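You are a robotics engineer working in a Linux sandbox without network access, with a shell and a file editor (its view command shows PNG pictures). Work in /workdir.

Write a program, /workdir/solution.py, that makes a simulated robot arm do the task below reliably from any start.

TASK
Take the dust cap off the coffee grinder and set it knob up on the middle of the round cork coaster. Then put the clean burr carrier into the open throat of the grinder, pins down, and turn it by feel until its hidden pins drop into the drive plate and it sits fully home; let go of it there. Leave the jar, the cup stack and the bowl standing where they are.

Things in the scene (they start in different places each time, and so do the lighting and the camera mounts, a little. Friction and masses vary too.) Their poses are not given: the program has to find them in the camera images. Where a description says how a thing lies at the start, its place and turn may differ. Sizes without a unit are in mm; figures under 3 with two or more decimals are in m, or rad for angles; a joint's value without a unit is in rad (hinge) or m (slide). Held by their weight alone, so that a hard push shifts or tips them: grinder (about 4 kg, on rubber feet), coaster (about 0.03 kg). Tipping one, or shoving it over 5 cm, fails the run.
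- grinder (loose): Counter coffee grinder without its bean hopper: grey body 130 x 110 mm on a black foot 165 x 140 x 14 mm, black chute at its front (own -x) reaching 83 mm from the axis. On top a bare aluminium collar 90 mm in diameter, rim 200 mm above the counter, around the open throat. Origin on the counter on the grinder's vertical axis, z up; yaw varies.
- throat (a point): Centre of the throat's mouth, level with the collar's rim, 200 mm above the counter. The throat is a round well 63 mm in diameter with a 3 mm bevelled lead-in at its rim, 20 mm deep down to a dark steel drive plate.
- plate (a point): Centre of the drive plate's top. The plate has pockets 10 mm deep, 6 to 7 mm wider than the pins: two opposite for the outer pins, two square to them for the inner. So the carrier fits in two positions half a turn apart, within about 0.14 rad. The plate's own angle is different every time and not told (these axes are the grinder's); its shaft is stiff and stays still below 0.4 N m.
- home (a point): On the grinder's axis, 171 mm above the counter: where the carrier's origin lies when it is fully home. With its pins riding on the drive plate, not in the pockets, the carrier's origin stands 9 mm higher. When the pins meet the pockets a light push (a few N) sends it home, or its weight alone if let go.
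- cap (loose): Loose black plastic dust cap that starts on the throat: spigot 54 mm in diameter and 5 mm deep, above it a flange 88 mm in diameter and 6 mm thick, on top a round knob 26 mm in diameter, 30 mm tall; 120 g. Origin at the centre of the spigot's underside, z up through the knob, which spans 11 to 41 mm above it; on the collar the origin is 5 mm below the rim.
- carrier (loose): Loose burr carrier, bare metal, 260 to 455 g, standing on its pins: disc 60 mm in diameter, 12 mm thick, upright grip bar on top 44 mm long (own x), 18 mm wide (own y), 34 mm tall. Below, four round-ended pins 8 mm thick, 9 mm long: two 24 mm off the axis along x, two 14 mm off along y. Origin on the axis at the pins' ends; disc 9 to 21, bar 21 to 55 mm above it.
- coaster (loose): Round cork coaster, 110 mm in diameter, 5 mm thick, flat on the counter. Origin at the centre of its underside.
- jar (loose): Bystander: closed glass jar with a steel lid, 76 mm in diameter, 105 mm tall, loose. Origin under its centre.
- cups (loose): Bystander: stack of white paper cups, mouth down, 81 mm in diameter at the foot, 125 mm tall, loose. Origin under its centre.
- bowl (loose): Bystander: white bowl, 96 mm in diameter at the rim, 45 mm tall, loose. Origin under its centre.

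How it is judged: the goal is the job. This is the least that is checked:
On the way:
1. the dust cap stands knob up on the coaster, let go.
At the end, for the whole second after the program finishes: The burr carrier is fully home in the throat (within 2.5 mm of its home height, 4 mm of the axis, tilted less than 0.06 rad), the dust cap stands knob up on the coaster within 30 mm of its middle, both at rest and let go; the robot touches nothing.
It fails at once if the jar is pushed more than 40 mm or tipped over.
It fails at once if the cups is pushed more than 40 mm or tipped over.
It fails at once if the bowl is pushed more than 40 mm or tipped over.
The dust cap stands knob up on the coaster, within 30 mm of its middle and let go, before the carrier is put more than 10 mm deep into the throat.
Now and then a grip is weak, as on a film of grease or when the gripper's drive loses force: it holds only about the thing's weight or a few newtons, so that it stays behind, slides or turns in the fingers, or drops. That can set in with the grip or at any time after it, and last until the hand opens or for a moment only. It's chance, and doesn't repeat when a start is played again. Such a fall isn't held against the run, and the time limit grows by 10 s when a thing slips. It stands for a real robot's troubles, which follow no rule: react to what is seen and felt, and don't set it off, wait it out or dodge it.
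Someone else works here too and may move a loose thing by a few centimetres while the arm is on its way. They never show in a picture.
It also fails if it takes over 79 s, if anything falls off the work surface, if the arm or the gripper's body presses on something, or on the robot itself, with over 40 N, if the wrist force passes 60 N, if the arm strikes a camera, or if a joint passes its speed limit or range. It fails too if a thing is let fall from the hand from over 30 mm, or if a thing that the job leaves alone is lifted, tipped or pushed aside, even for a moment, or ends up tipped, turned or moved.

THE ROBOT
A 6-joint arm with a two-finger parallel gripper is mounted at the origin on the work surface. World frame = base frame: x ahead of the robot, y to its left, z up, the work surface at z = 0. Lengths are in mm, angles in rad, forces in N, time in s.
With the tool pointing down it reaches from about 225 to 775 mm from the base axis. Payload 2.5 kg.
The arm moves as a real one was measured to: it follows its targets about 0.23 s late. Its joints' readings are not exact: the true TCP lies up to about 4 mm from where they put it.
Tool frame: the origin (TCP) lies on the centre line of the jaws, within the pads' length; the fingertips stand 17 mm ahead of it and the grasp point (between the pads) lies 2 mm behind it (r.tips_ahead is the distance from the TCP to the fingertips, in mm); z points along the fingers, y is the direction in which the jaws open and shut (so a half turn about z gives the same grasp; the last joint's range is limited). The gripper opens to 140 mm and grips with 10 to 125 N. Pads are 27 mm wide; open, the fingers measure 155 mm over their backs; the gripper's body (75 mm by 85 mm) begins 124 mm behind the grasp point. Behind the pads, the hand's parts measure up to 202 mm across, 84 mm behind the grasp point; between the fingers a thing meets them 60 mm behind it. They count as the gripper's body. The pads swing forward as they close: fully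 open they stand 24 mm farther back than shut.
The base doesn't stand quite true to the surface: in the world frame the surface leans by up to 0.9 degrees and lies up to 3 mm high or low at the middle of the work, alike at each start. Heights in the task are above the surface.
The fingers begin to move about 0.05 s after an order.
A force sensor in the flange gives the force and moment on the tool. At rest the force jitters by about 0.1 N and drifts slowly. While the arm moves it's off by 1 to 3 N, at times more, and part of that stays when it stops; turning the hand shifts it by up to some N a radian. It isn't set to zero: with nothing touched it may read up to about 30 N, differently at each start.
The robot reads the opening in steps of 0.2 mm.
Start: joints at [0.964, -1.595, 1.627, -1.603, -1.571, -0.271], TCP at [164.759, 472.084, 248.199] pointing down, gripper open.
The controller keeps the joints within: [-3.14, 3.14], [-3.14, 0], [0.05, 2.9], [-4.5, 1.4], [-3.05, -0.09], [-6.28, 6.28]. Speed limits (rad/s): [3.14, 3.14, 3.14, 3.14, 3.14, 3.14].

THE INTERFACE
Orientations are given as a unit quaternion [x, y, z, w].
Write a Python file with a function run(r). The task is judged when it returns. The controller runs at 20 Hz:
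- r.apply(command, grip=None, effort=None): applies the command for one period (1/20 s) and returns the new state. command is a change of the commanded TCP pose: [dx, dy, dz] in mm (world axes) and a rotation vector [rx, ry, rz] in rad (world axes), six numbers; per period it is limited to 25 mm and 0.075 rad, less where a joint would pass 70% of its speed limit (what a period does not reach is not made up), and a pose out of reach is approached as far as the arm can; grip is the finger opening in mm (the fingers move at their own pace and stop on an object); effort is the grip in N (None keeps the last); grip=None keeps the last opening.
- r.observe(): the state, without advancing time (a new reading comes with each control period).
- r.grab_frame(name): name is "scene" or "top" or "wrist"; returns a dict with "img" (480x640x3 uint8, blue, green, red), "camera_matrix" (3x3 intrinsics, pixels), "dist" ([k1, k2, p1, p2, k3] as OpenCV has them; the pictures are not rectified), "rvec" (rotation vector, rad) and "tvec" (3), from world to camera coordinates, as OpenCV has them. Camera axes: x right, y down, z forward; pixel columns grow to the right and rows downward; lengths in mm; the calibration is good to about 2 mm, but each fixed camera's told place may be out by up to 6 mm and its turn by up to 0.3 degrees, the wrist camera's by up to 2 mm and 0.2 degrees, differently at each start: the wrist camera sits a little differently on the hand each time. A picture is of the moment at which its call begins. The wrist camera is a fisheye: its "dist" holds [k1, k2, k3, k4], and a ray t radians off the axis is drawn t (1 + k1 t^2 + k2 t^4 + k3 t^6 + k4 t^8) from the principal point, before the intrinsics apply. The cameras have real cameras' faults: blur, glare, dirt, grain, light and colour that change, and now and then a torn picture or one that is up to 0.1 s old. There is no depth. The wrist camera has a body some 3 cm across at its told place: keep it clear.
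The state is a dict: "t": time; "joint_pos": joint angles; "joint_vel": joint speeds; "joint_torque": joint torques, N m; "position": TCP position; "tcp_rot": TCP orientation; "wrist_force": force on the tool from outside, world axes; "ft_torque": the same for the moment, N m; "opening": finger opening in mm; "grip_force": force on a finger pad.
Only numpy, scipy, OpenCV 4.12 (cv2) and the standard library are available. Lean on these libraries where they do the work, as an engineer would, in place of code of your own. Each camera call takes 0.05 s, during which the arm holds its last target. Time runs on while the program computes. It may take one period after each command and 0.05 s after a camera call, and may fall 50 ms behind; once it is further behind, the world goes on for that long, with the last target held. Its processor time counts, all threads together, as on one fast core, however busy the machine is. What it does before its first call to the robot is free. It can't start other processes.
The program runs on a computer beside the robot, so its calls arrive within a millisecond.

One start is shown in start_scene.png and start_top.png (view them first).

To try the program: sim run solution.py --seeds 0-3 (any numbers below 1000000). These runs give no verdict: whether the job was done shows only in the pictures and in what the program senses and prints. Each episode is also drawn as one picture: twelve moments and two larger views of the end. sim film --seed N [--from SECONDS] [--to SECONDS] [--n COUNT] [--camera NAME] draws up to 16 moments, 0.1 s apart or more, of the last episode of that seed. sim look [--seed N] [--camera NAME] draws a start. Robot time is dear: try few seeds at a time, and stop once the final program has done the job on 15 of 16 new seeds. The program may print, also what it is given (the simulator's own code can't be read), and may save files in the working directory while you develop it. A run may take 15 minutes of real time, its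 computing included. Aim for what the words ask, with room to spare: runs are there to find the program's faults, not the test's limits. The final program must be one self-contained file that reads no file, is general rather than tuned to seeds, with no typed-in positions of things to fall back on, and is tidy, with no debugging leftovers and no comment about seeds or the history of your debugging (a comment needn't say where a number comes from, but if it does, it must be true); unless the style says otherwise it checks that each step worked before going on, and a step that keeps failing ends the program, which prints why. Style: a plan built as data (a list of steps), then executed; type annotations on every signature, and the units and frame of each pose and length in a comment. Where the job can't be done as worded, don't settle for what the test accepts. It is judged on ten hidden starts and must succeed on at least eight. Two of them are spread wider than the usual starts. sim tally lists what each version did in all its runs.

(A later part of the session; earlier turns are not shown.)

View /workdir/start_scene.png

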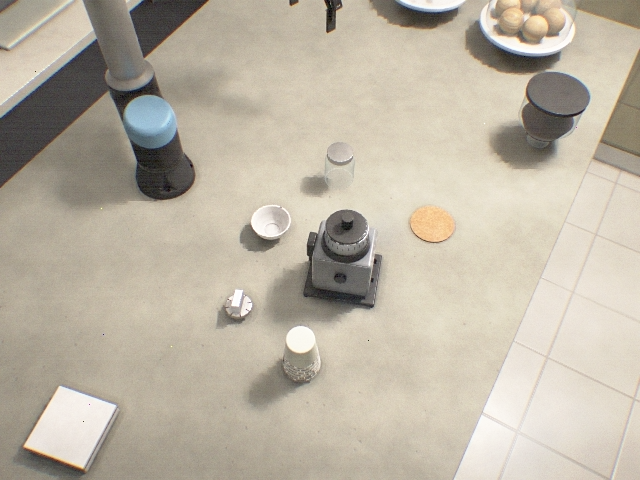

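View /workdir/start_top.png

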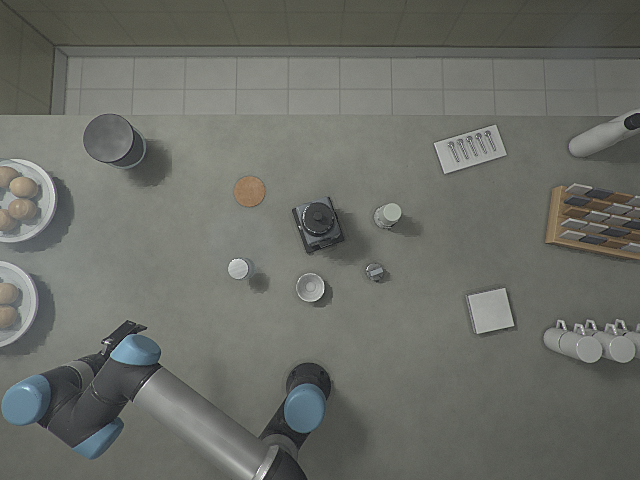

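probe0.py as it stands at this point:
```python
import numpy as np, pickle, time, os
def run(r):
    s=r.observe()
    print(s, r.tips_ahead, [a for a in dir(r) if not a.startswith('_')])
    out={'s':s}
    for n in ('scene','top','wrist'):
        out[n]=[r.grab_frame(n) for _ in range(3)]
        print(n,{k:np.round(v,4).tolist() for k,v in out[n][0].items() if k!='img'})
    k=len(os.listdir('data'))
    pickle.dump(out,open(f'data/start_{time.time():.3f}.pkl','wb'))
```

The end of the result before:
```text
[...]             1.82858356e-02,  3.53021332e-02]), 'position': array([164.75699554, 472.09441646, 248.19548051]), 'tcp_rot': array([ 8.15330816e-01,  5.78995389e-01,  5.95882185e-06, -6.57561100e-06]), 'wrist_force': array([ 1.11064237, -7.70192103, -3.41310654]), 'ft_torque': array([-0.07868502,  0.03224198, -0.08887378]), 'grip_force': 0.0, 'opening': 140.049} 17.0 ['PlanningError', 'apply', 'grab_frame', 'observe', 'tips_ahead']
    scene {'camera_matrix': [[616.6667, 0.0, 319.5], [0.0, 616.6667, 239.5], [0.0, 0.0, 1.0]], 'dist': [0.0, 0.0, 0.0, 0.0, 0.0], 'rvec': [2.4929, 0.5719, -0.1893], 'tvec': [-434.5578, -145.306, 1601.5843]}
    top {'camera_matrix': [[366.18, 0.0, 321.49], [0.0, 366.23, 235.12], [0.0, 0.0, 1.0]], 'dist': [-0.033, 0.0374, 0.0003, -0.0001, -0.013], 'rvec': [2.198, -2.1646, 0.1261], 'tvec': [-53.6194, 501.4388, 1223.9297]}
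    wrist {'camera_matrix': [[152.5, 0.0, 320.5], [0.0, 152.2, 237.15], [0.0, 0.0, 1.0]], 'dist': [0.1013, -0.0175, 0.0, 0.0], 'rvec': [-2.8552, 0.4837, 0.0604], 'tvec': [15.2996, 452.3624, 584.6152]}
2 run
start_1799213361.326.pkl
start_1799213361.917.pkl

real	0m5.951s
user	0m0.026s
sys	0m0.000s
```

```bash
cd /workdir; rm data/*; sed -i '/print(/d' probe0.py; sim run probe0.py --seeds 0-23 | tail -1; i=0; for f in $(ls data/start_*); do mv $f data/s$i.pkl; i=$((i+1)); done
python3 -c "
import cv2,numpy as np,pickle
from scipy.spatial.transform import Rotation as R
np.set_printoptions(precision=3,suppress=True)
D=[pickle.load(open(f'data/s{i}.pkl','rb')) for i in range(24)]
for d in D[:4]:
  for n in ('scene','top','wrist'):
    f=d[n][0];Rm=cv2.Rodrigues(np.array(f['rvec']))[0];c=-Rm.T@f['tvec'];print(n,c,Rm[2])
  Rt=R.from_quat(d['s']['tcp_rot']).as_matrix()
  print(Rt.T@(c-d['s']['position']));print(Rt.T@Rm.T)
print(Rt)
cv2.imwrite('m.png',np.vstack([np.hstack([D[k*4+j]['top'][0]['img'][100:360,120:560] for j in range(4)]) for k in range(6)]))
"; ls pics
```

View /workdir/m.png

```text
24 run
scene [ 848.527 -718.511 1240.472] [-0.253  0.5   -0.828]
top [ 382.332  -22.53  1267.136] [ 0.096 -0.019 -0.995]
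wrist [177.326 554.842 455.353] [-0.081 -0.232 -0.969]
[  82.272  -15.402 -207.156]
[[ 0.    -0.969 -0.246]
 [ 1.     0.     0.   ]
 [-0.    -0.246  0.969]]
scene [ 864.375 -739.256 1239.882] [-0.28   0.512 -0.812]
top [ 383.023  -43.299 1285.139] [ 0.093  0.007 -0.996]
wrist [177.325 554.843 455.353] [-0.081 -0.232 -0.969]
[  82.29   -15.414 -207.177]
[[ 0.    -0.969 -0.246]
 [ 1.     0.     0.   ]
 [-0.    -0.246  0.969]]
scene [ 853.89  -713.204 1235.254] [-0.269  0.506 -0.819]
top [ 409.151  -54.88  1301.051] [ 0.052  0.011 -0.999]
wrist [177.326 554.842 455.353] [-0.081 -0.232 -0.969]
[  82.274  -15.389 -207.159]
[[ 0.    -0.969 -0.246]
 [ 1.     0.     0.   ]
 [-0.    -0.246  0.969]]
scene [ 836.881 -712.99  1234.621] [-0.258  0.521 -0.814]
top [ 380.154  -51.195 1268.24 ] [ 0.089  0.036 -0.995]
wrist [177.327 554.842 455.353] [-0.081 -0.232 -0.969]
[  82.279  -15.384 -207.175]
[[ 0.    -0.969 -0.246]
 [ 1.     0.     0.   ]
 [-0.    -0.246  0.969]]
[[ 0.33   0.944  0.   ]
 [ 0.944 -0.33  -0.   ]
 [-0.     0.    -1.   ]]
look_1.png
look_2.png
look_3.png
look_4.png
look_5.png
look_6.png
look_7.png
look_8.png
look_9.png
```

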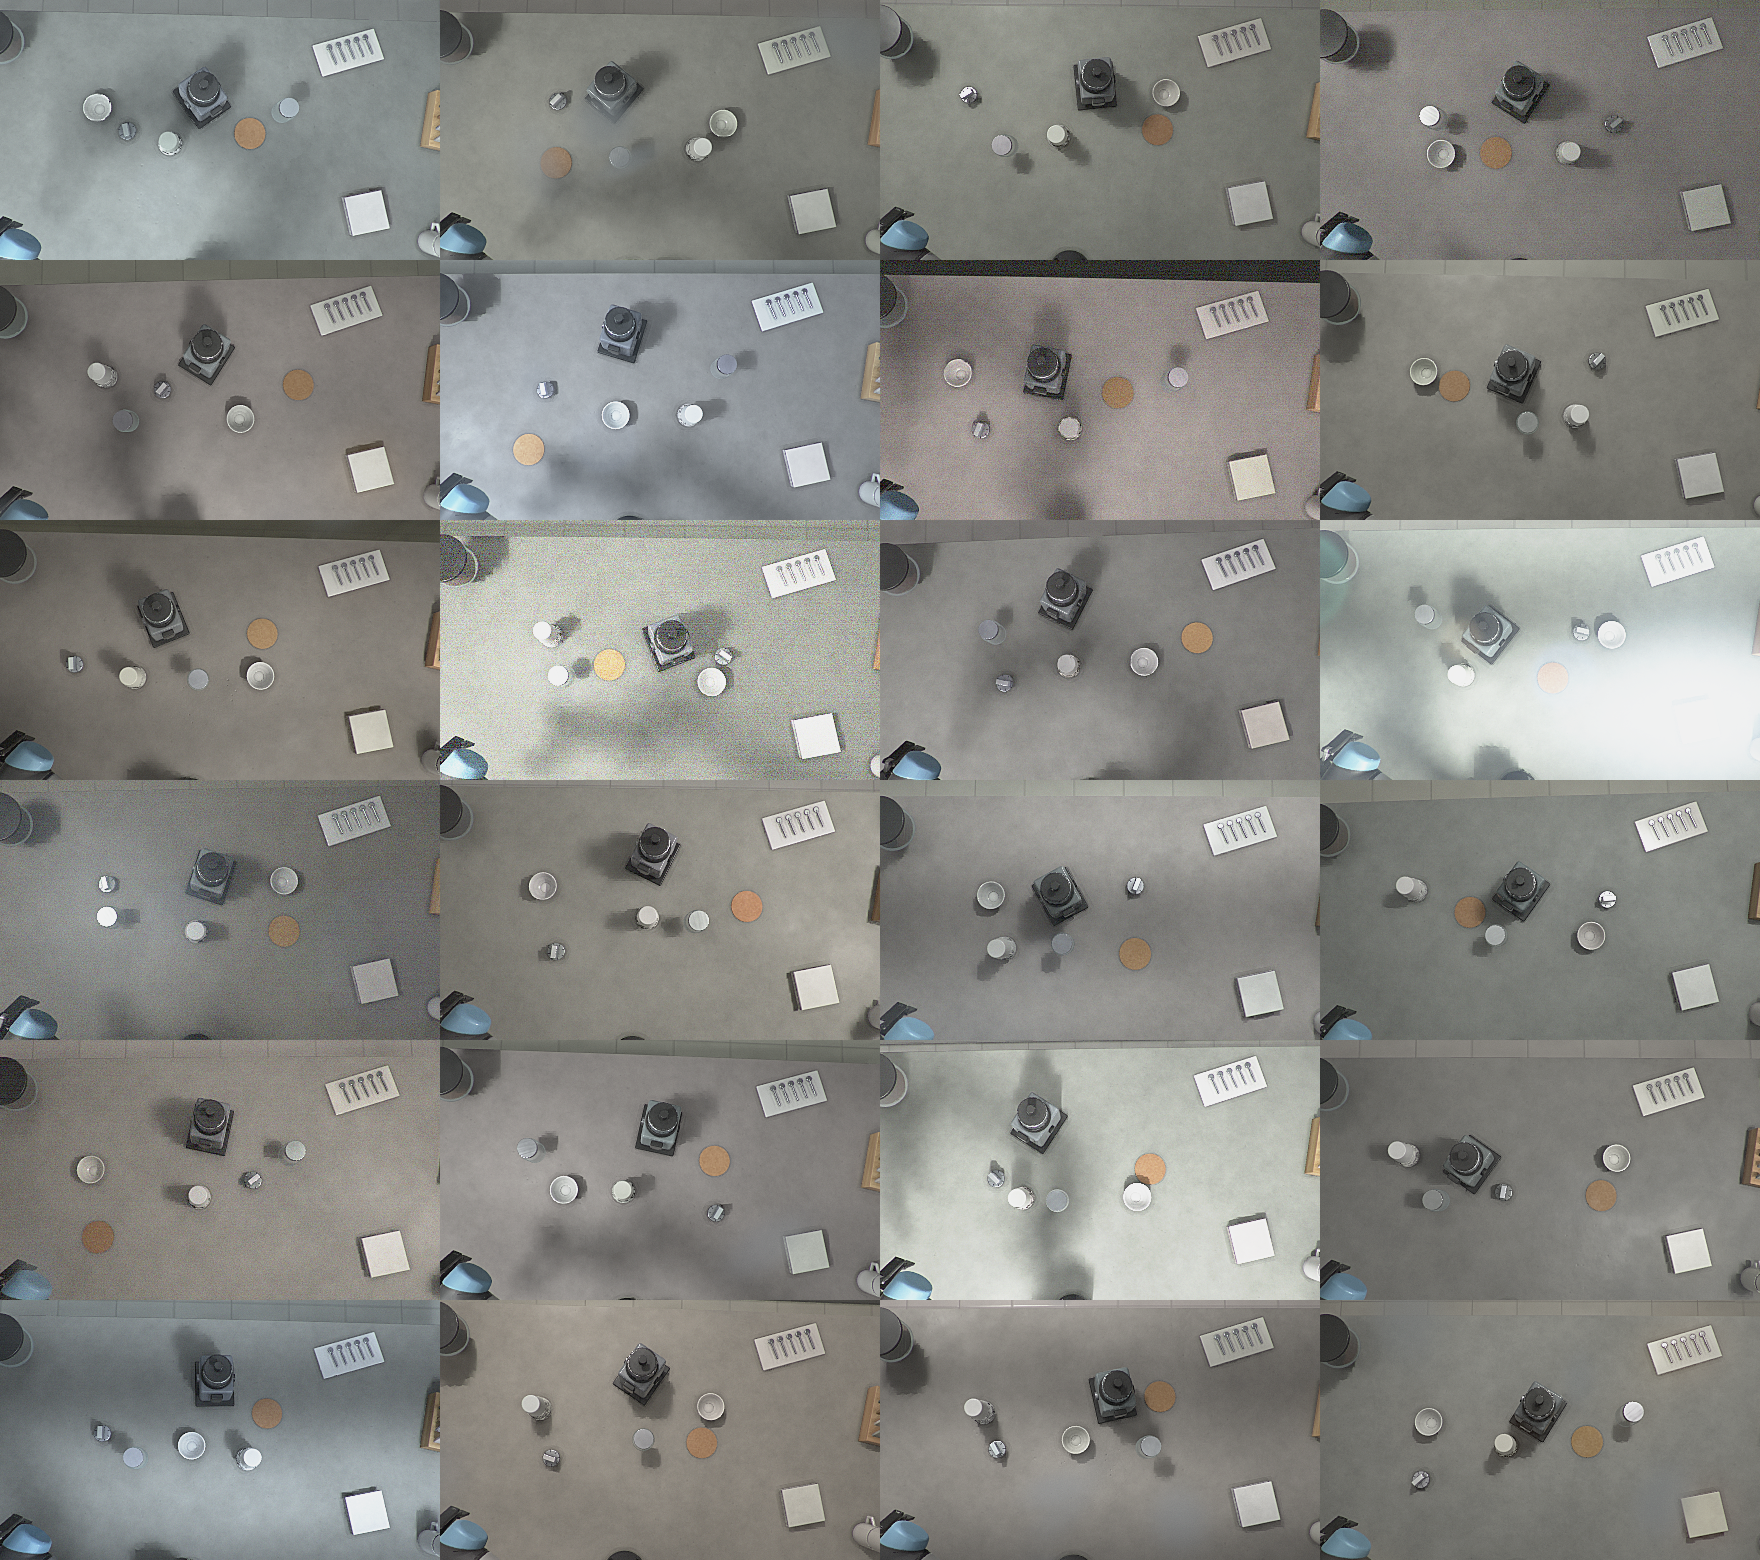

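```bash
cd /workdir; python3 -c "
import cv2,numpy as np,pickle
D=[pickle.load(open(f'data/s{i}.pkl','rb')) for i in range(24)]
cv2.imwrite('m.png',np.vstack([np.hstack([D[k*6+j]['scene'][0]['img'][80:460,180:500] for j in range(6)]) for k in range(4)]))
"
```

View /workdir/m.png

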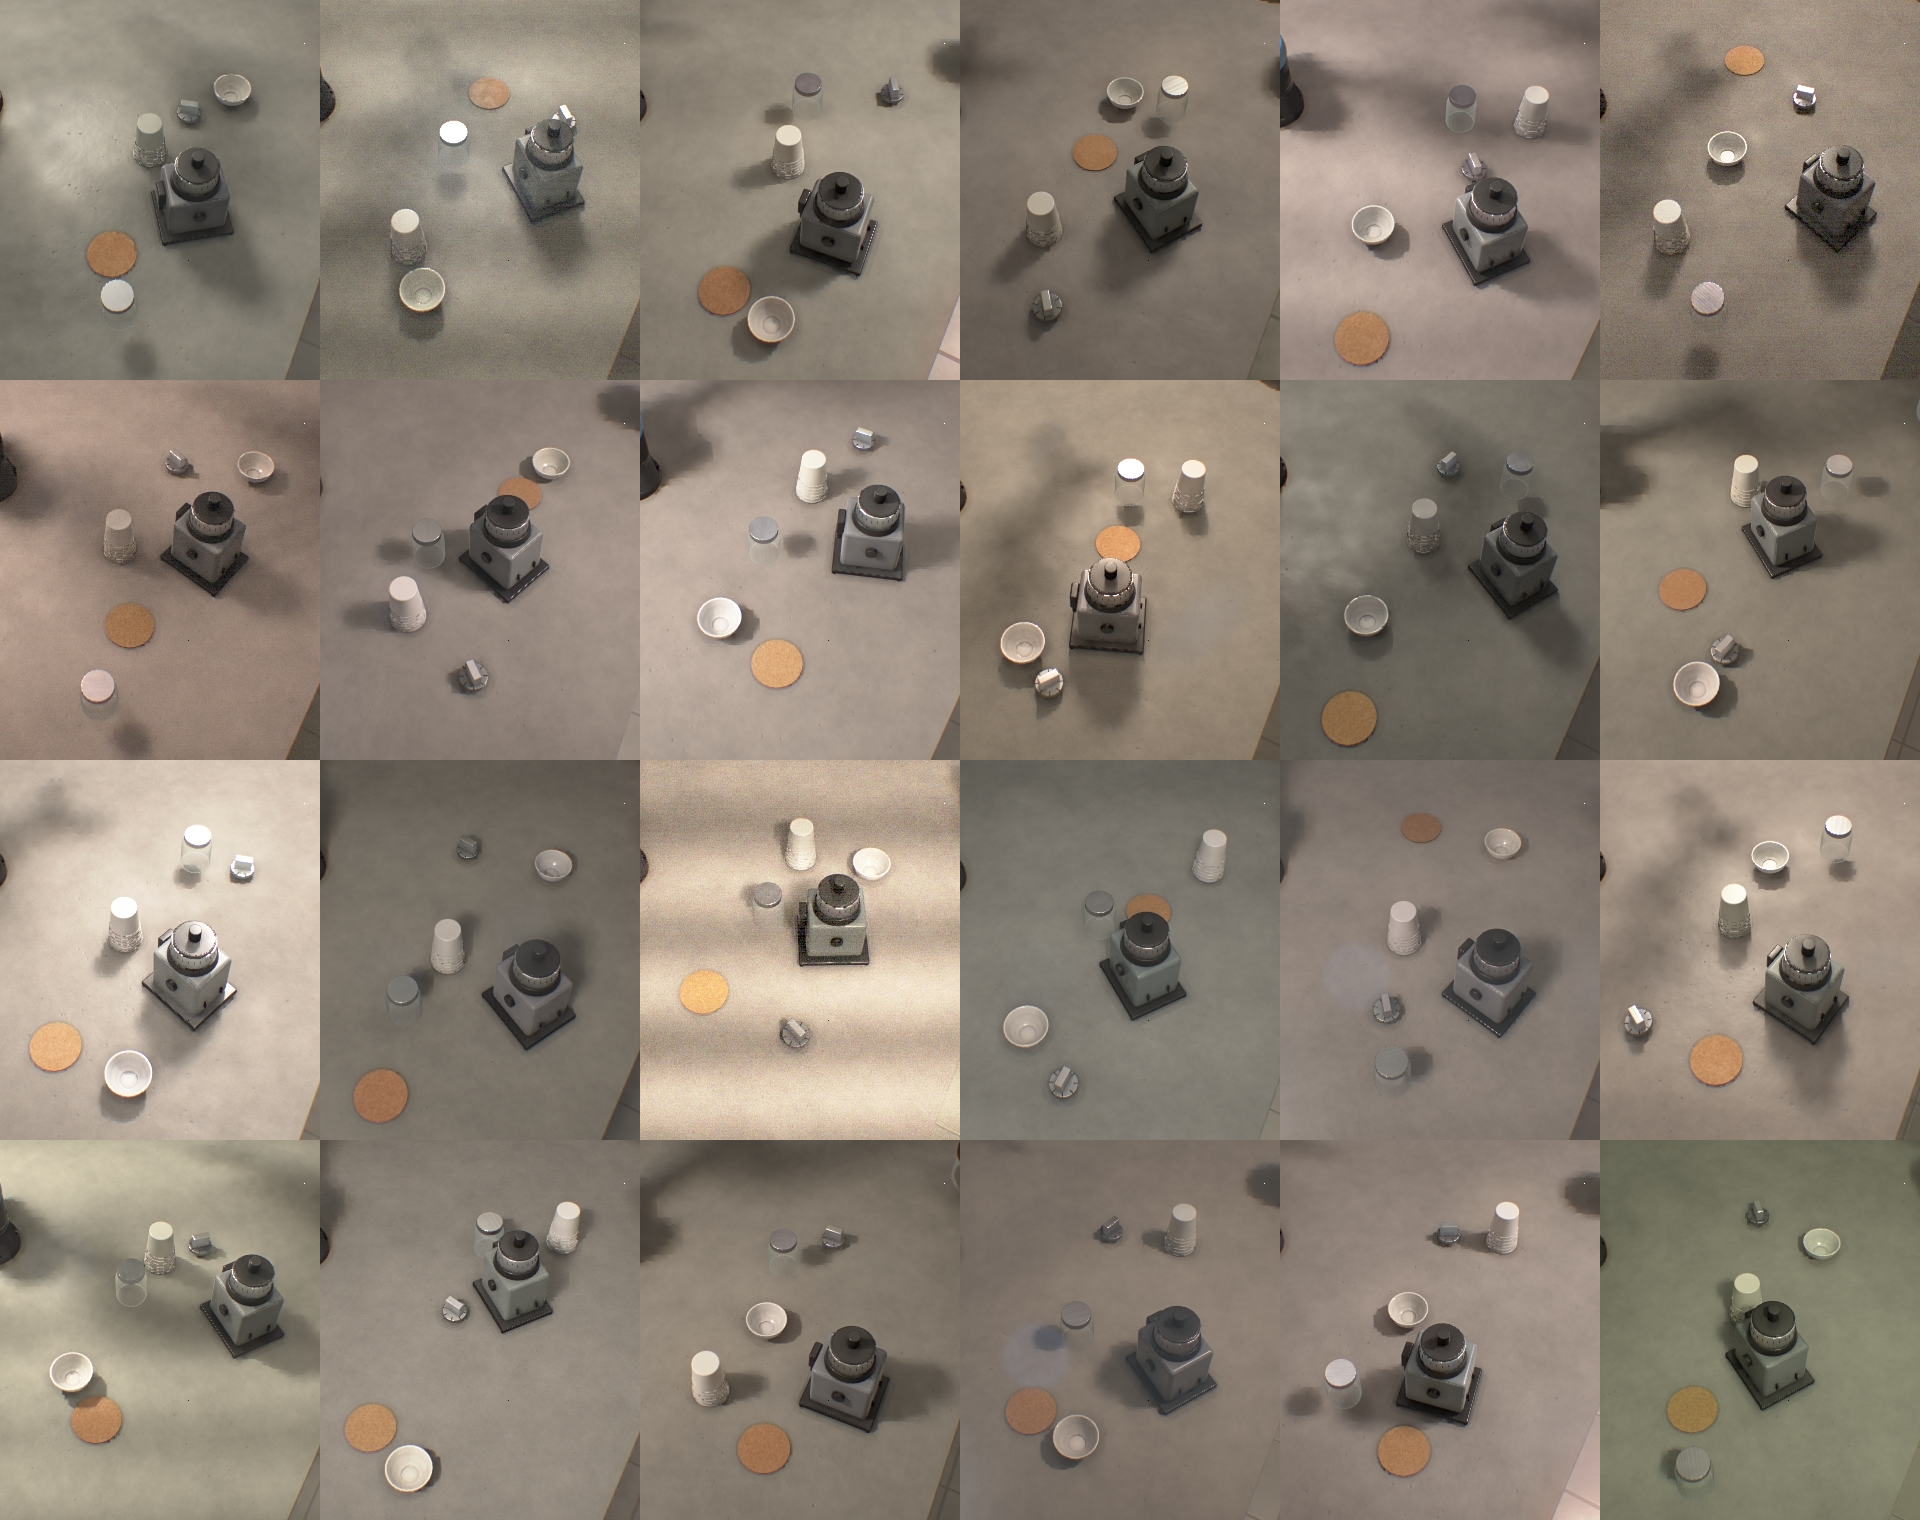

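```bash
cd /workdir; cat > v0.py <<'E'
import cv2,numpy as np,pickle
def project(f,P):
    P=np.asarray(P,float);R=cv2.Rodrigues(np.array(f['rvec'],float))[0];c=P@R.T+f['tvec'];K=np.array(f['camera_matrix']);d=f['dist']
    if len(d)==4:
        rho=np.hypot(c[...,0],c[...,1])+1e-9;t=np.arctan2(rho,c[...,2]);s=t*(1+d[0]*t**2+d[1]*t**4+d[2]*t**6+d[3]*t**8)/rho
        x,y=c[...,0]*s,c[...,1]*s
    else:
        x,y=c[...,0]/c[...,2],c[...,1]/c[...,2];r2=x*x+y*y;k=1+d[0]*r2+d[1]*r2**2+d[4]*r2**3
        x,y=x*k+2*d[2]*x*y+d[3]*(r2+2*x*x),y*k+d[2]*(r2+2*y*y)+2*d[3]*x*y
    return np.stack([K[0,0]*x+K[0,2],K[1,1]*y+K[1,2]],-1)
def rect(f,img,xs,ys,z):
    X,Y=np.meshgrid(xs,ys,indexing='ij');uv=project(f,np.stack([X,Y,np.full_like(X,z)],-1)).astype(np.float32)
    return cv2.remap(img,uv,None,cv2.INTER_CUBIC,borderMode=cv2.BORDER_REPLICATE)
E
python3 -c "
from v0 import *
rows=[]
for i in (2,5,9,11):
  d=pickle.load(open(f'data/s{i}.pkl','rb'));r=[]
  for n in ('top','scene'):
    im=np.median([f['img'] for f in d[n]],0).astype(np.uint8)
    r.append(rect(d[n][0],im,np.arange(750,250,-1.),np.arange(480,-480,-1.),21))
  rows.append(np.hstack(r))
cv2.imwrite('m.png',np.vstack(rows))
"
```

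View /workdir/m.png

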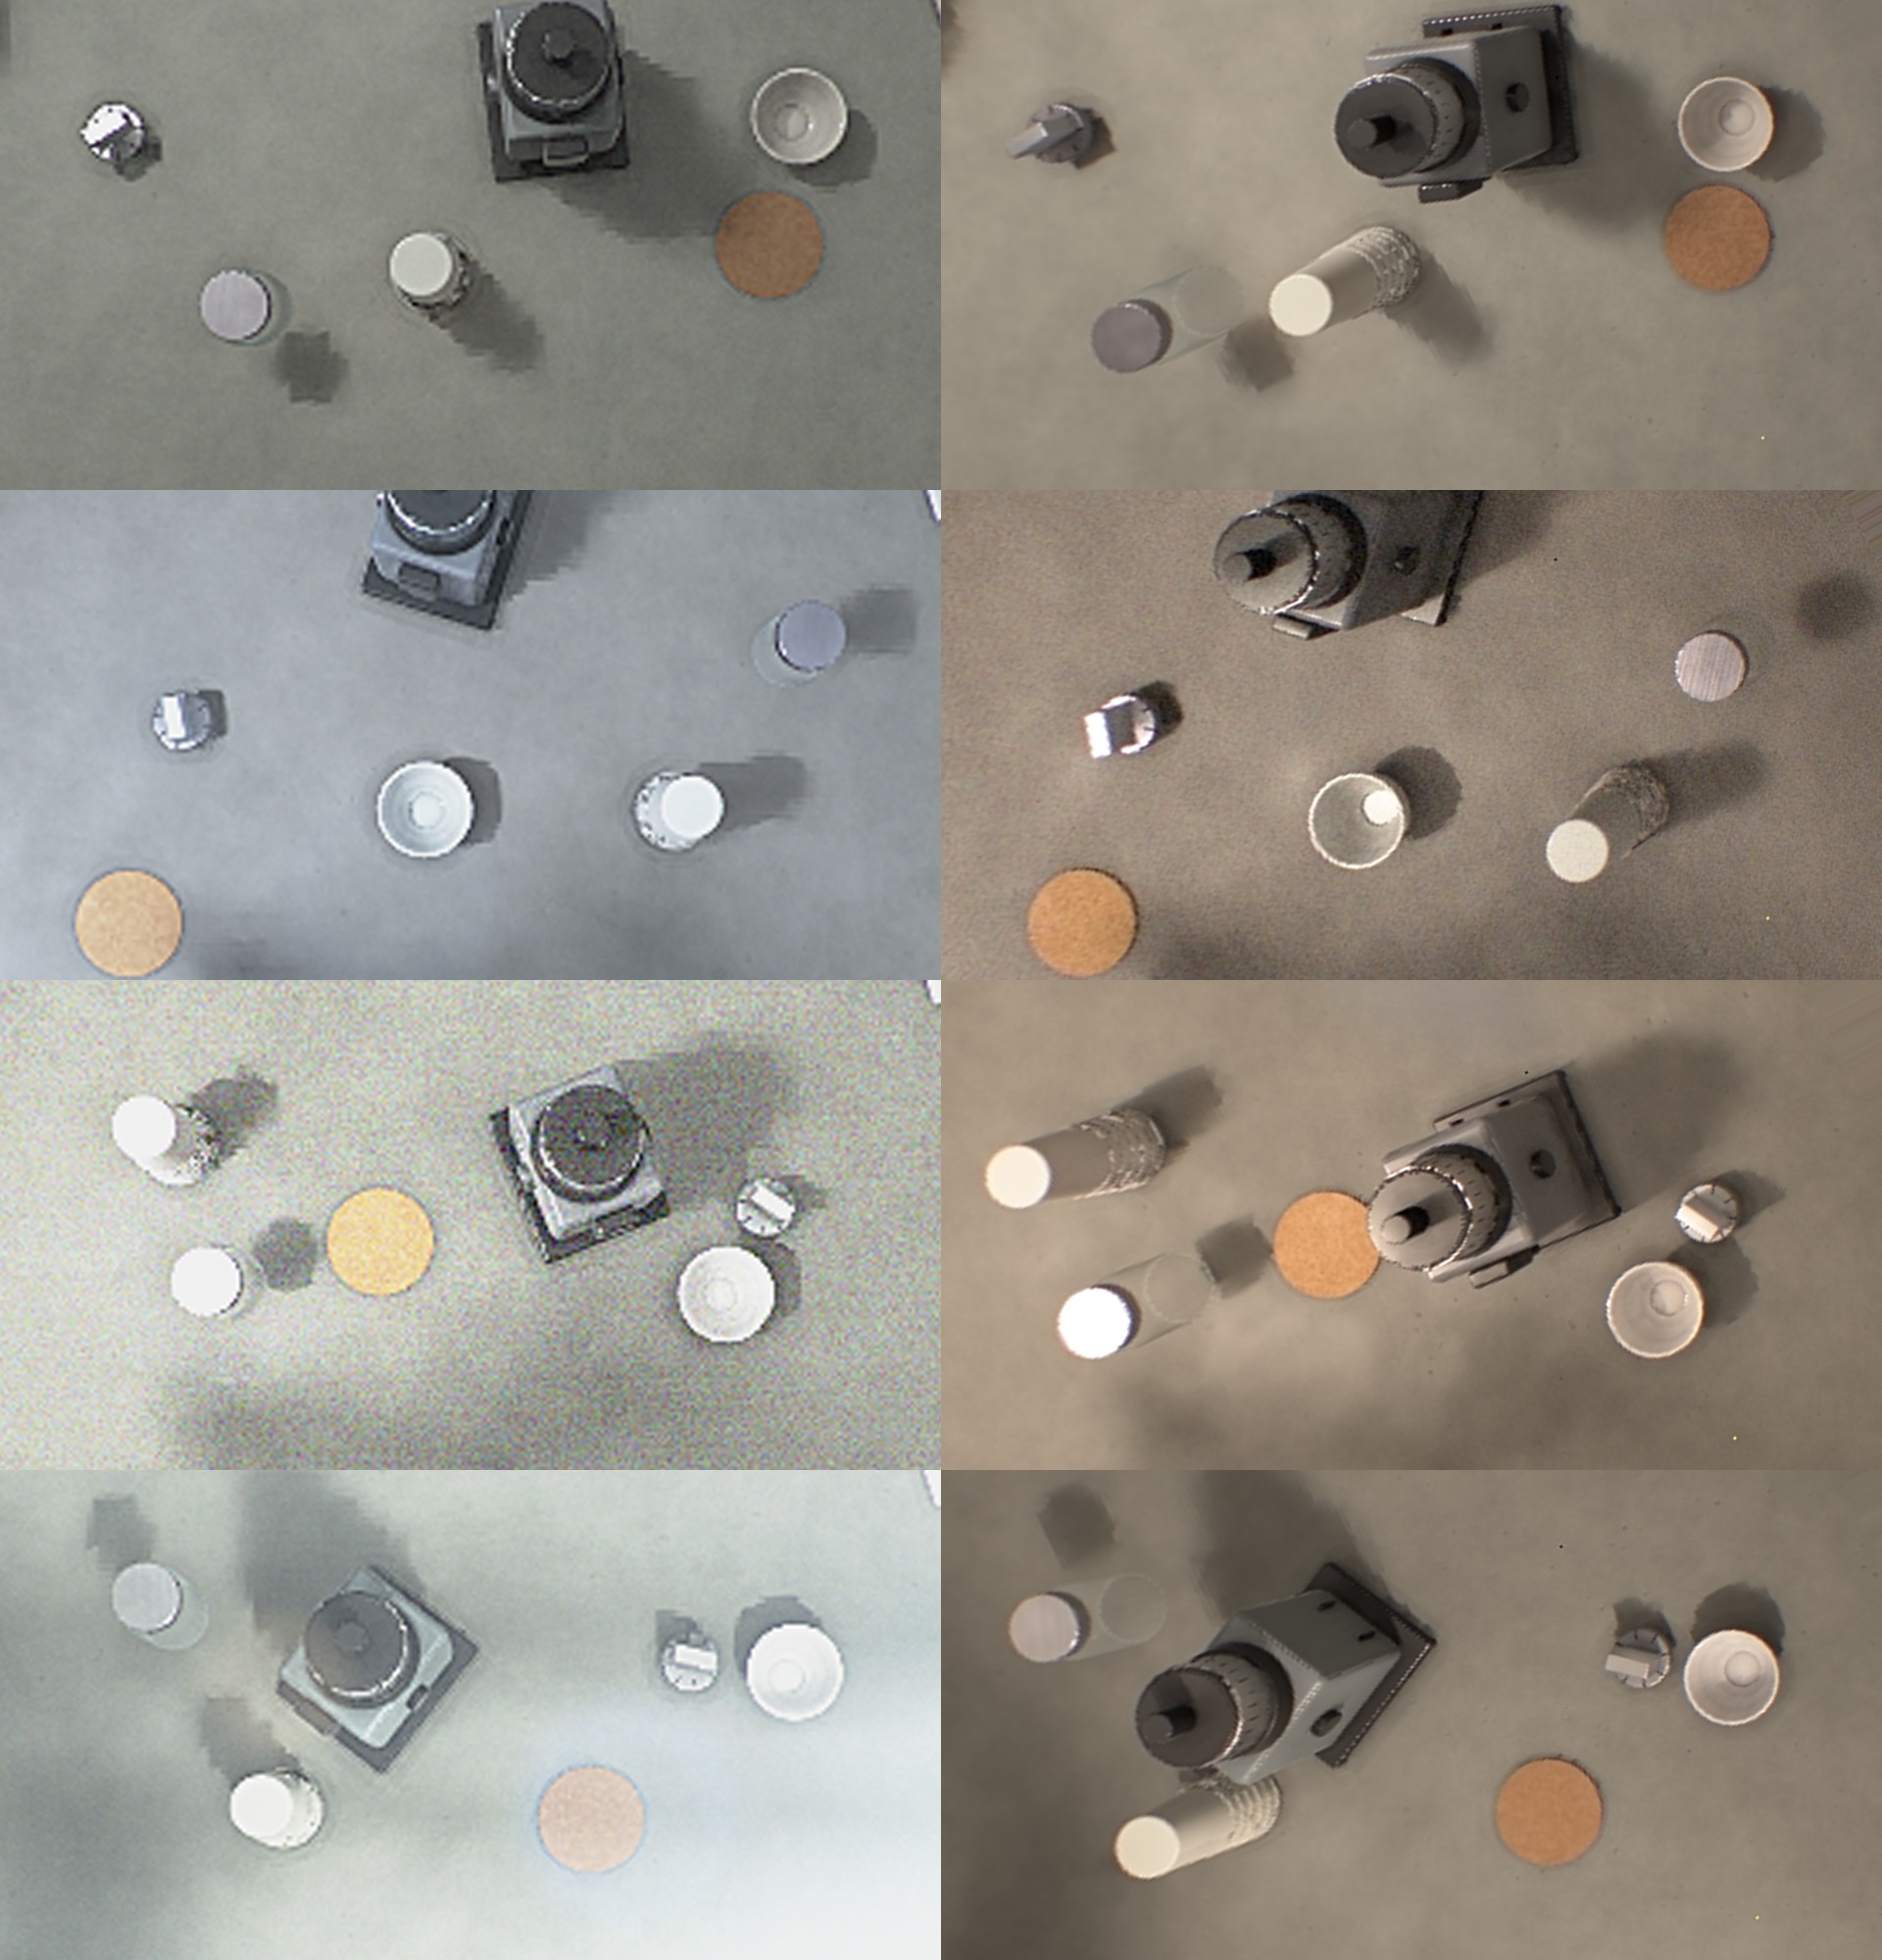

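```bash
cd /workdir; cat > v1.py <<'E'
from v0 import *
import time
ST=2.5
xs=np.arange(120,860,ST);ys=np.arange(-620,620,ST)
def field(img,g0):
    img=cv2.GaussianBlur(img,(0,0),0.7)
    gx=cv2.Sobel(img,-1,0,1,scale=1/8);gy=cv2.Sobel(img,-1,1,0,scale=1/8)
    if img.ndim==2: gx=gx[...,None];gy=gy[...,None]
    a=(gx*gx-gy*gy).sum(-1);b=(2*gx*gy).sum(-1);m=(gx*gx+gy*gy).sum(-1)
    w=1/(m+g0*np.median(m[::3,::3])+1e-9)
    return a*w,b*w
def ring(a,b,r,w=2.):
    n=int(r/ST+3);u,v=np.mgrid[-n:n+1,-n:n+1]*ST;k=np.exp(-.5*((np.hypot(u,v)-r)/w)**2);k/=k.sum();t=2*np.arctan2(v,u)
    return cv2.filter2D(a,-1,(k*np.cos(t)).astype('f'))+cv2.filter2D(b,-1,(k*np.sin(t)).astype('f'))
M=dict(cap=(44,206),coaster=(55,5),bowl=(47,45),cups=(28.5,125),jar=(32,105),carrier=(30,20))
if __name__=='__main__':
  for i in range(24):
    d=pickle.load(open(f'data/s{i}.pkl','rb'));t0=time.time()
    im={n:np.log(np.median([f['img'] for f in d[n]],0).astype('f')+20) for n in('top','scene')}
    print(i)
    for k,(r,z) in M.items():
        S=[ring(*field(rect(d[n][0],im[n],xs,ys,z),8),r) for n in im]
        ker=cv2.getStructuringElement(cv2.MORPH_ELLIPSE,(13,13))
        T=S[0]+cv2.dilate(S[1],ker);o=''
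        for _ in range(3):
            a,b=np.unravel_index(T.argmax(),T.shape);o+=f' ({xs[a]:.0f},{ys[b]:.0f}) {S[0][a,b]:.2f}+{T[a,b]-S[0][a,b]:.2f} |';cv2.circle(T,(int(b),int(a)),20,0,-1)
        print(f'  {k:8}',o)
    print(time.time()-t0)
E
python3 v1.py
```

```text
0
  cap       (632,-48) 0.63+0.65 | (570,-285) 0.28+0.73 | (492,-182) 0.81+0.08 |
  coaster   (515,-212) 0.88+0.85 | (590,318) 0.70+0.61 | (675,-50) 0.66+0.37 |
  bowl      (590,310) 0.85+0.81 | (520,-215) 0.41+0.44 | (670,-55) 0.51+0.26 |
  cups      (475,62) 0.72+0.84 | (590,-325) 0.63+0.50 | (712,-442) 0.27+0.59 |
  jar       (590,-328) 0.78+0.94 | (472,65) 0.65+0.61 | (590,272) 0.42+0.43 |
  carrier   (485,70) 0.74+0.31 | (528,198) 0.44+0.57 | (455,135) 0.12+0.84 |
0.3581812381744385
1
  cap       (650,65) 0.70+0.48 | (518,-275) 0.77+0.22 | (578,-378) 0.06+0.75 |
  coaster   (405,265) 0.77+0.64 | (542,-315) 0.69+0.56 | (695,82) 0.72+0.19 |
  bowl      (542,-312) 0.90+0.87 | (410,248) 0.41+0.41 | (688,78) 0.64+0.18 |
  cups      (458,-228) 0.88+0.94 | (425,35) 0.45+0.63 | (518,-302) 0.43+0.31 |
  jar       (420,38) 0.56+0.91 | (455,-232) 0.62+0.78 | (545,-310) 0.53+0.32 |
  carrier   (462,-245) 0.90+0.29 | (420,-162) 0.05+0.89 | (530,-325) 0.43+0.34 |
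0.30286407470703125
2
  cap       (655,-88) 0.68+0.76 | (600,-295) 0.74+0.23 | (575,-372) 0.01+0.83 |
  coaster   (500,-308) 0.81+0.88 | (630,-338) 0.63+0.74 | (698,-98) 0.65+0.42 |
  bowl      (628,-330) 0.85+0.92 | (692,-90) 0.62+0.29 | (500,-310) 0.41+0.49 |
  cups      (475,42) 0.90+0.94 | (435,218) 0.70+0.60 | (425,70) 0.08+0.72 |
  jar       (438,222) 0.83+0.80 | (475,45) 0.70+0.71 | (415,98) 0.09+0.76 |
  carrier   (480,52) 0.86+0.22 | (382,162) 0.39+0.67 | (452,110) 0.10+0.93 |
0.301516056060791
3
  cap       (640,-5) 0.65+0.69 | (482,-52) 0.09+0.83 | (478,135) 0.04+0.77 |
  coaster   (432,85) 0.58+0.87 | (685,5) 0.65+0.25 | (420,282) 0.36+0.54 |
  bowl      (428,268) 0.80+0.85 | (438,72) 0.28+0.51 | (428,-170) 0.27+0.51 |
  cups      (432,-162) 0.73+0.95 | (548,285) 0.71+0.80 | (540,135) 0.04+0.77 |
  jar       (550,292) 0.83+0.94 | (432,-158) 0.55+0.76 | (558,158) 0.04+0.81 |
  carrier   (398,-102) 0.06+0.94 | (438,-172) 0.68+0.30 | (525,222) 0.27+0.69 |
0.3022279739379883
4
  cap       (658,-65) 0.64+0.76 | (522,-335) 0.77+0.10 | (600,-452) 0.02+0.80 |
  coaster   (545,-385) 0.86+0.87 | (432,-172) 0.67+0.61 | (700,-70) 0.67+0.34 |
  bowl      (430,-172) 0.88+0.89 | (550,-380) 0.45+0.48 | (700,-68) 0.60+0.28 |
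  cups      (595,292) 0.86+0.92 | (435,212) 0.50+0.51 | (445,-182) 0.30+0.45 |
  jar       (592,302) 0.62+0.80 | (435,215) 0.58+0.74 | (430,-182) 0.46+0.42 |
  carrier   (610,325) 0.85+0.14 | (435,205) 0.31+0.63 | (570,380) 0.04+0.88 |
0.29729342460632324
5
  cap       (702,18) 0.71+0.47 | (320,292) 0.78+0.01 | (418,38) 0.75+0.02 |
  coaster   (308,355) 0.87+0.67 | (422,45) 0.67+0.42 | (762,30) 0.70+0.28 |
  bowl      (422,45) 0.87+0.84 | (752,32) 0.68+0.14 | (315,335) 0.42+0.33 |
  cups      (422,-210) 0.84+0.93 | (585,-325) 0.57+0.57 | (745,20) 0.50+0.22 |
  jar       (590,-328) 0.60+0.84 | (422,-215) 0.65+0.76 | (425,20) 0.49+0.43 |
  carrier   (428,-225) 0.83+0.26 | (515,295) 0.54+0.48 | (368,-168) 0.09+0.89 |
0.300823450088501
6
  cap       (592,75) 0.62+0.85 | (608,230) 0.05+0.75 | (585,-262) 0.06+0.73 |
  coaster   (532,-170) 0.54+0.78 | (630,92) 0.63+0.28 | (585,395) 0.40+0.46 |
  bowl      (582,375) 0.75+0.81 | (542,198) 0.07+0.73 | (535,-170) 0.27+0.39 |
  cups      (402,-5) 0.51+0.84 | (570,-350) 0.56+0.74 | (700,-410) 0.11+0.57 |
  jar       (572,-355) 0.71+0.89 | (405,-5) 0.58+0.64 | (575,342) 0.34+0.33 |
  carrier   (352,45) 0.05+0.80 | (672,-378) 0.16+0.52 | (395,290) 0.35+0.33 |
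0.29584503173828125
7
  cap       (572,10) 0.65+0.81 | (600,190) 0.08+0.84 | (420,-178) 0.53+0.37 |
  coaster   (532,222) 0.84+0.51 | (580,342) 0.65+0.67 | (608,18) 0.69+0.32 |
  bowl      (578,325) 0.89+0.91 | (438,-202) 0.54+0.46 | (625,-268) 0.38+0.48 |
  cups      (440,-202) 0.81+0.91 | (408,-40) 0.68+0.59 | (535,80) 0.13+0.63 |
  jar       (410,-38) 0.88+0.62 | (440,-198) 0.52+0.77 | (575,295) 0.39+0.43 |
  carrier   (448,-215) 0.83+0.39 | (410,-40) 0.62+0.59 | (390,-148) 0.11+0.90 |
0.2916247844696045
8
  cap       (628,105) 0.73+0.83 | (552,-215) 0.74+0.13 | (652,-318) 0.01+0.86 |
  coaster   (585,-248) 0.82+0.90 | (432,-238) 0.68+0.71 | (668,128) 0.72+0.38 |
  bowl      (430,-238) 0.89+0.95 | (672,110) 0.41+0.47 | (585,235) 0.10+0.78 |
  cups      (418,200) 0.82+0.85 | (420,-25) 0.47+0.41 | (520,-15) 0.04+0.69 |
  jar       (412,-22) 0.83+0.64 | (418,205) 0.67+0.76 | (505,-20) 0.10+0.74 |
  carrier   (458,408) 0.59+0.61 | (420,222) 0.79+0.23 | (392,285) 0.12+0.83 |
0.2928428649902344
9
  cap       (562,-112) 0.51+0.50 | (470,-332) 0.08+0.86 | (530,-20) 0.06+0.73 |
  coaster   (485,95) 0.44+0.75 | (425,-265) 0.41+0.69 | (590,-125) 0.56+0.42 |
  bowl      (430,-255) 0.76+0.93 | (510,-5) 0.11+0.66 | (488,85) 0.21+0.55 |
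  cups      (582,302) 0.46+0.95 | (440,242) 0.34+0.72 | (485,102) 0.13+0.68 |
  jar       (440,250) 0.49+0.95 | (580,315) 0.14+0.86 | (490,102) 0.13+0.77 |
  carrier   (520,-300) 0.46+0.75 | (555,388) 0.01+0.92 | (475,188) 0.26+0.62 |
0.30269360542297363
10
  cap       (700,45) 0.70+0.78 | (630,-462) 0.10+0.85 | (458,-198) 0.80+0.13 |
  coaster   (552,-410) 0.87+0.91 | (472,-218) 0.70+0.63 | (755,62) 0.68+0.24 |
  bowl      (470,-215) 0.88+0.86 | (555,-405) 0.43+0.47 | (682,182) 0.12+0.73 |
  cups      (468,42) 0.76+0.92 | (590,295) 0.48+0.50 | (718,68) 0.34+0.32 |
  jar       (472,45) 0.65+0.80 | (590,300) 0.59+0.55 | (630,238) 0.38+0.46 |
  carrier   (448,128) 0.07+0.90 | (650,265) 0.51+0.41 | (475,50) 0.73+0.16 |
0.2899906635284424
11
  cap       (550,95) 0.59+0.81 | (462,-220) 0.12+0.84 | (572,-380) 0.02+0.84 |
  coaster   (395,-122) 0.75+0.87 | (545,-328) 0.61+0.74 | (495,228) 0.19+0.71 |
  bowl      (540,-325) 0.85+0.94 | (492,225) 0.19+0.75 | (398,-128) 0.37+0.47 |
  cups      (405,192) 0.78+0.92 | (605,300) 0.58+0.78 | (540,145) 0.20+0.57 |
  jar       (605,308) 0.79+0.92 | (405,198) 0.63+0.82 | (702,282) 0.14+0.70 |
  carrier   (555,-225) 0.54+0.47 | (368,260) 0.10+0.90 | (408,215) 0.74+0.26 |
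0.2859914302825928
12
  cap       (628,-58) 0.48+0.59 | (485,-390) 0.01+0.83 | (618,-368) 0.04+0.73 |
  coaster   (432,-308) 0.54+0.87 | (605,-312) 0.46+0.66 | (662,-60) 0.53+0.32 |
  bowl      (605,-305) 0.83+0.93 | (590,32) 0.03+0.70 | (435,-305) 0.23+0.42 |
  cups      (435,0) 0.74+0.94 | (485,280) 0.51+0.70 | (515,152) 0.01+0.76 |
  jar       (488,290) 0.83+0.94 | (435,2) 0.68+0.76 | (500,150) 0.04+0.75 |
  carrier   (610,312) 0.61+0.59 | (390,50) 0.06+0.92 | (438,5) 0.67+0.24 |
0.29581522941589355
13
  cap       (695,-58) 0.67+0.83 | (582,-435) 0.03+0.89 | (502,-330) 0.81+0.10 |
  coaster   (522,-385) 0.85+0.92 | (588,332) 0.69+0.82 | (740,-65) 0.64+0.29 |
  bowl      (580,318) 0.88+0.88 | (530,-380) 0.40+0.41 | (740,-62) 0.62+0.16 |
  cups      (480,-40) 0.82+0.84 | (470,-208) 0.42+0.54 | (705,-45) 0.30+0.38 |
  jar       (465,-205) 0.83+0.74 | (480,-42) 0.70+0.71 | (588,282) 0.25+0.56 |
  carrier   (488,-42) 0.78+0.30 | (360,262) 0.48+0.51 | (462,20) 0.15+0.82 |
0.32471156120300293
14
  cap       (580,68) 0.62+0.72 | (602,178) 0.09+0.75 | (558,255) 0.71+0.06 |
  coaster   (382,-195) 0.80+0.62 | (565,318) 0.46+0.64 | (610,80) 0.69+0.33 |
  bowl      (580,298) 0.88+0.78 | (612,80) 0.62+0.32 | (398,255) 0.51+0.31 |
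  cups      (400,255) 0.86+0.76 | (415,50) 0.52+0.38 | (592,85) 0.40+0.30 |
  jar       (418,50) 0.63+0.56 | (398,265) 0.52+0.65 | (585,282) 0.42+0.34 |
  carrier   (400,280) 0.83+0.20 | (620,-195) 0.58+0.35 | (370,350) 0.11+0.71 |
0.2884180545806885
15
  cap       (590,-35) 0.63+0.78 | (480,-328) 0.08+0.84 | (430,-240) 0.78+0.05 |
  coaster   (432,-272) 0.70+0.72 | (530,150) 0.81+0.49 | (622,-35) 0.62+0.37 |
  bowl      (435,-268) 0.90+0.95 | (535,148) 0.43+0.39 | (608,332) 0.41+0.38 |
  cups      (612,342) 0.90+0.91 | (442,52) 0.76+0.54 | (550,-310) 0.76+0.13 |
  jar       (445,52) 0.90+0.68 | (618,350) 0.71+0.85 | (578,40) 0.24+0.62 |
  carrier   (560,-332) 0.76+0.48 | (630,378) 0.87+0.27 | (580,435) 0.24+0.87 |
0.3090348243713379
16
  cap       (672,-42) 0.61+0.89 | (570,232) 0.03+0.83 | (385,170) 0.01+0.82 |
  coaster   (298,342) 0.59+0.85 | (530,388) 0.49+0.69 | (665,88) 0.10+0.76 |
  bowl      (528,360) 0.80+0.88 | (658,70) 0.17+0.79 | (720,-48) 0.56+0.28 |
  cups      (435,-5) 0.77+0.91 | (575,-315) 0.60+0.35 | (672,35) 0.12+0.55 |
  jar       (578,-318) 0.69+0.62 | (438,-2) 0.55+0.75 | (532,338) 0.33+0.51 |
  carrier   (440,-2) 0.71+0.33 | (392,72) 0.05+0.88 | (608,-258) 0.28+0.59 |
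0.3100776672363281
17
  cap       (660,-90) 0.73+0.49 | (625,-375) 0.02+0.82 | (528,-248) 0.75+0.08 |
  coaster   (555,-290) 0.86+0.86 | (440,242) 0.69+0.58 | (705,-102) 0.72+0.30 |
  bowl      (435,232) 0.87+0.87 | (700,-102) 0.61+0.27 | (555,-295) 0.37+0.46 |
  cups      (435,30) 0.79+0.87 | (568,335) 0.38+0.76 | (620,202) 0.01+0.76 |
  jar       (565,348) 0.65+0.90 | (435,32) 0.68+0.63 | (588,278) 0.56+0.35 |
  carrier   (602,292) 0.43+0.72 | (440,32) 0.78+0.28 | (410,100) 0.10+0.87 |
0.2940821647644043
18
  cap       (670,110) 0.68+0.84 | (470,-278) 0.03+0.74 | (408,-195) 0.69+0.05 |
  coaster   (508,-278) 0.80+0.75 | (410,-222) 0.59+0.64 | (715,135) 0.72+0.30 |
  bowl      (410,-222) 0.84+0.90 | (660,250) 0.05+0.80 | (495,248) 0.34+0.43 |
  cups      (415,170) 0.72+0.92 | (408,35) 0.39+0.33 | (428,-228) 0.29+0.42 |
  jar       (410,175) 0.51+0.74 | (405,48) 0.54+0.39 | (428,-220) 0.39+0.37 |
  carrier   (415,190) 0.75+0.37 | (402,38) 0.39+0.58 | (380,240) 0.06+0.89 |
0.3009660243988037
19
  cap       (555,135) 0.65+0.85 | (510,-405) 0.07+0.85 | (548,-320) 0.81+0.07 |
  coaster   (448,-318) 0.86+0.90 | (578,-368) 0.72+0.80 | (582,160) 0.65+0.42 |
  bowl      (575,-365) 0.91+0.96 | (440,-315) 0.49+0.44 | (455,22) 0.44+0.47 |
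  cups      (588,362) 0.91+0.91 | (428,248) 0.63+0.76 | (505,222) 0.21+0.61 |
  jar       (428,250) 0.73+0.89 | (588,375) 0.67+0.78 | (508,238) 0.24+0.63 |
  carrier   (455,22) 0.59+0.49 | (568,-358) 0.56+0.49 | (538,460) 0.17+0.88 |
0.3028252124786377
20
  cap       (702,-85) 0.70+0.83 | (562,-240) 0.67+0.21 | (650,-345) 0.02+0.85 |
  coaster   (595,-278) 0.81+0.90 | (472,-5) 0.65+0.65 | (735,-90) 0.61+0.39 |
  bowl      (470,-10) 0.87+0.92 | (752,-95) 0.67+0.29 | (445,-210) 0.35+0.49 |
  cups      (432,-208) 0.88+0.93 | (425,178) 0.58+0.41 | (702,-5) 0.10+0.56 |
  jar       (432,-212) 0.70+0.78 | (425,182) 0.75+0.60 | (480,-18) 0.42+0.36 |
  carrier   (435,-225) 0.89+0.26 | (508,308) 0.42+0.55 | (480,8) 0.43+0.53 |
0.2970283031463623
21
  cap       (680,-35) 0.57+0.65 | (572,-248) 0.76+0.17 | (535,-338) 0.10+0.82 |
  coaster   (468,-258) 0.84+0.88 | (592,-288) 0.71+0.69 | (742,-42) 0.59+0.32 |
  bowl      (592,-278) 0.87+0.93 | (748,-42) 0.54+0.35 | (462,-258) 0.39+0.45 |
  cups      (575,322) 0.93+0.96 | (470,-48) 0.64+0.53 | (458,-155) 0.12+0.68 |
  jar       (472,-48) 0.82+0.70 | (575,332) 0.64+0.82 | (592,-278) 0.50+0.38 |
  carrier   (412,-78) 0.42+0.62 | (578,-278) 0.48+0.55 | (380,265) 0.49+0.52 |
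0.3464479446411133
22
  cap       (608,-135) 0.65+0.80 | (672,-368) 0.11+0.86 | (580,-265) 0.74+0.14 |
  coaster   (618,-302) 0.81+0.89 | (462,-2) 0.66+0.59 | (652,-152) 0.71+0.40 |
  bowl      (462,-8) 0.88+0.90 | (650,-152) 0.54+0.42 | (612,-302) 0.44+0.49 |
  cups      (562,320) 0.93+0.94 | (435,-250) 0.67+0.83 | (595,-128) 0.43+0.53 |
  jar       (438,-252) 0.79+0.93 | (562,328) 0.75+0.82 | (402,-348) 0.08+0.81 |
  carrier   (362,-312) 0.40+0.71 | (432,265) 0.57+0.45 | (530,402) 0.06+0.93 |
0.29314541816711426
23
  cap       (585,-68) 0.58+0.80 | (562,-330) 0.31+0.85 | (580,172) 0.07+0.85 |
  coaster   (490,-238) 0.88+0.91 | (550,322) 0.64+0.67 | (620,-65) 0.63+0.35 |
  bowl      (552,308) 0.91+0.92 | (485,-235) 0.46+0.48 | (625,-68) 0.54+0.33 |
  cups      (475,40) 0.90+0.95 | (578,-368) 0.81+0.69 | (508,-322) 0.59+0.28 |
  jar       (580,-372) 0.90+0.77 | (475,48) 0.60+0.83 | (542,272) 0.43+0.44 |
  carrier   (448,128) 0.17+0.91 | (358,335) 0.61+0.41 | (482,50) 0.90+0.07 |
0.3011786937713623
```

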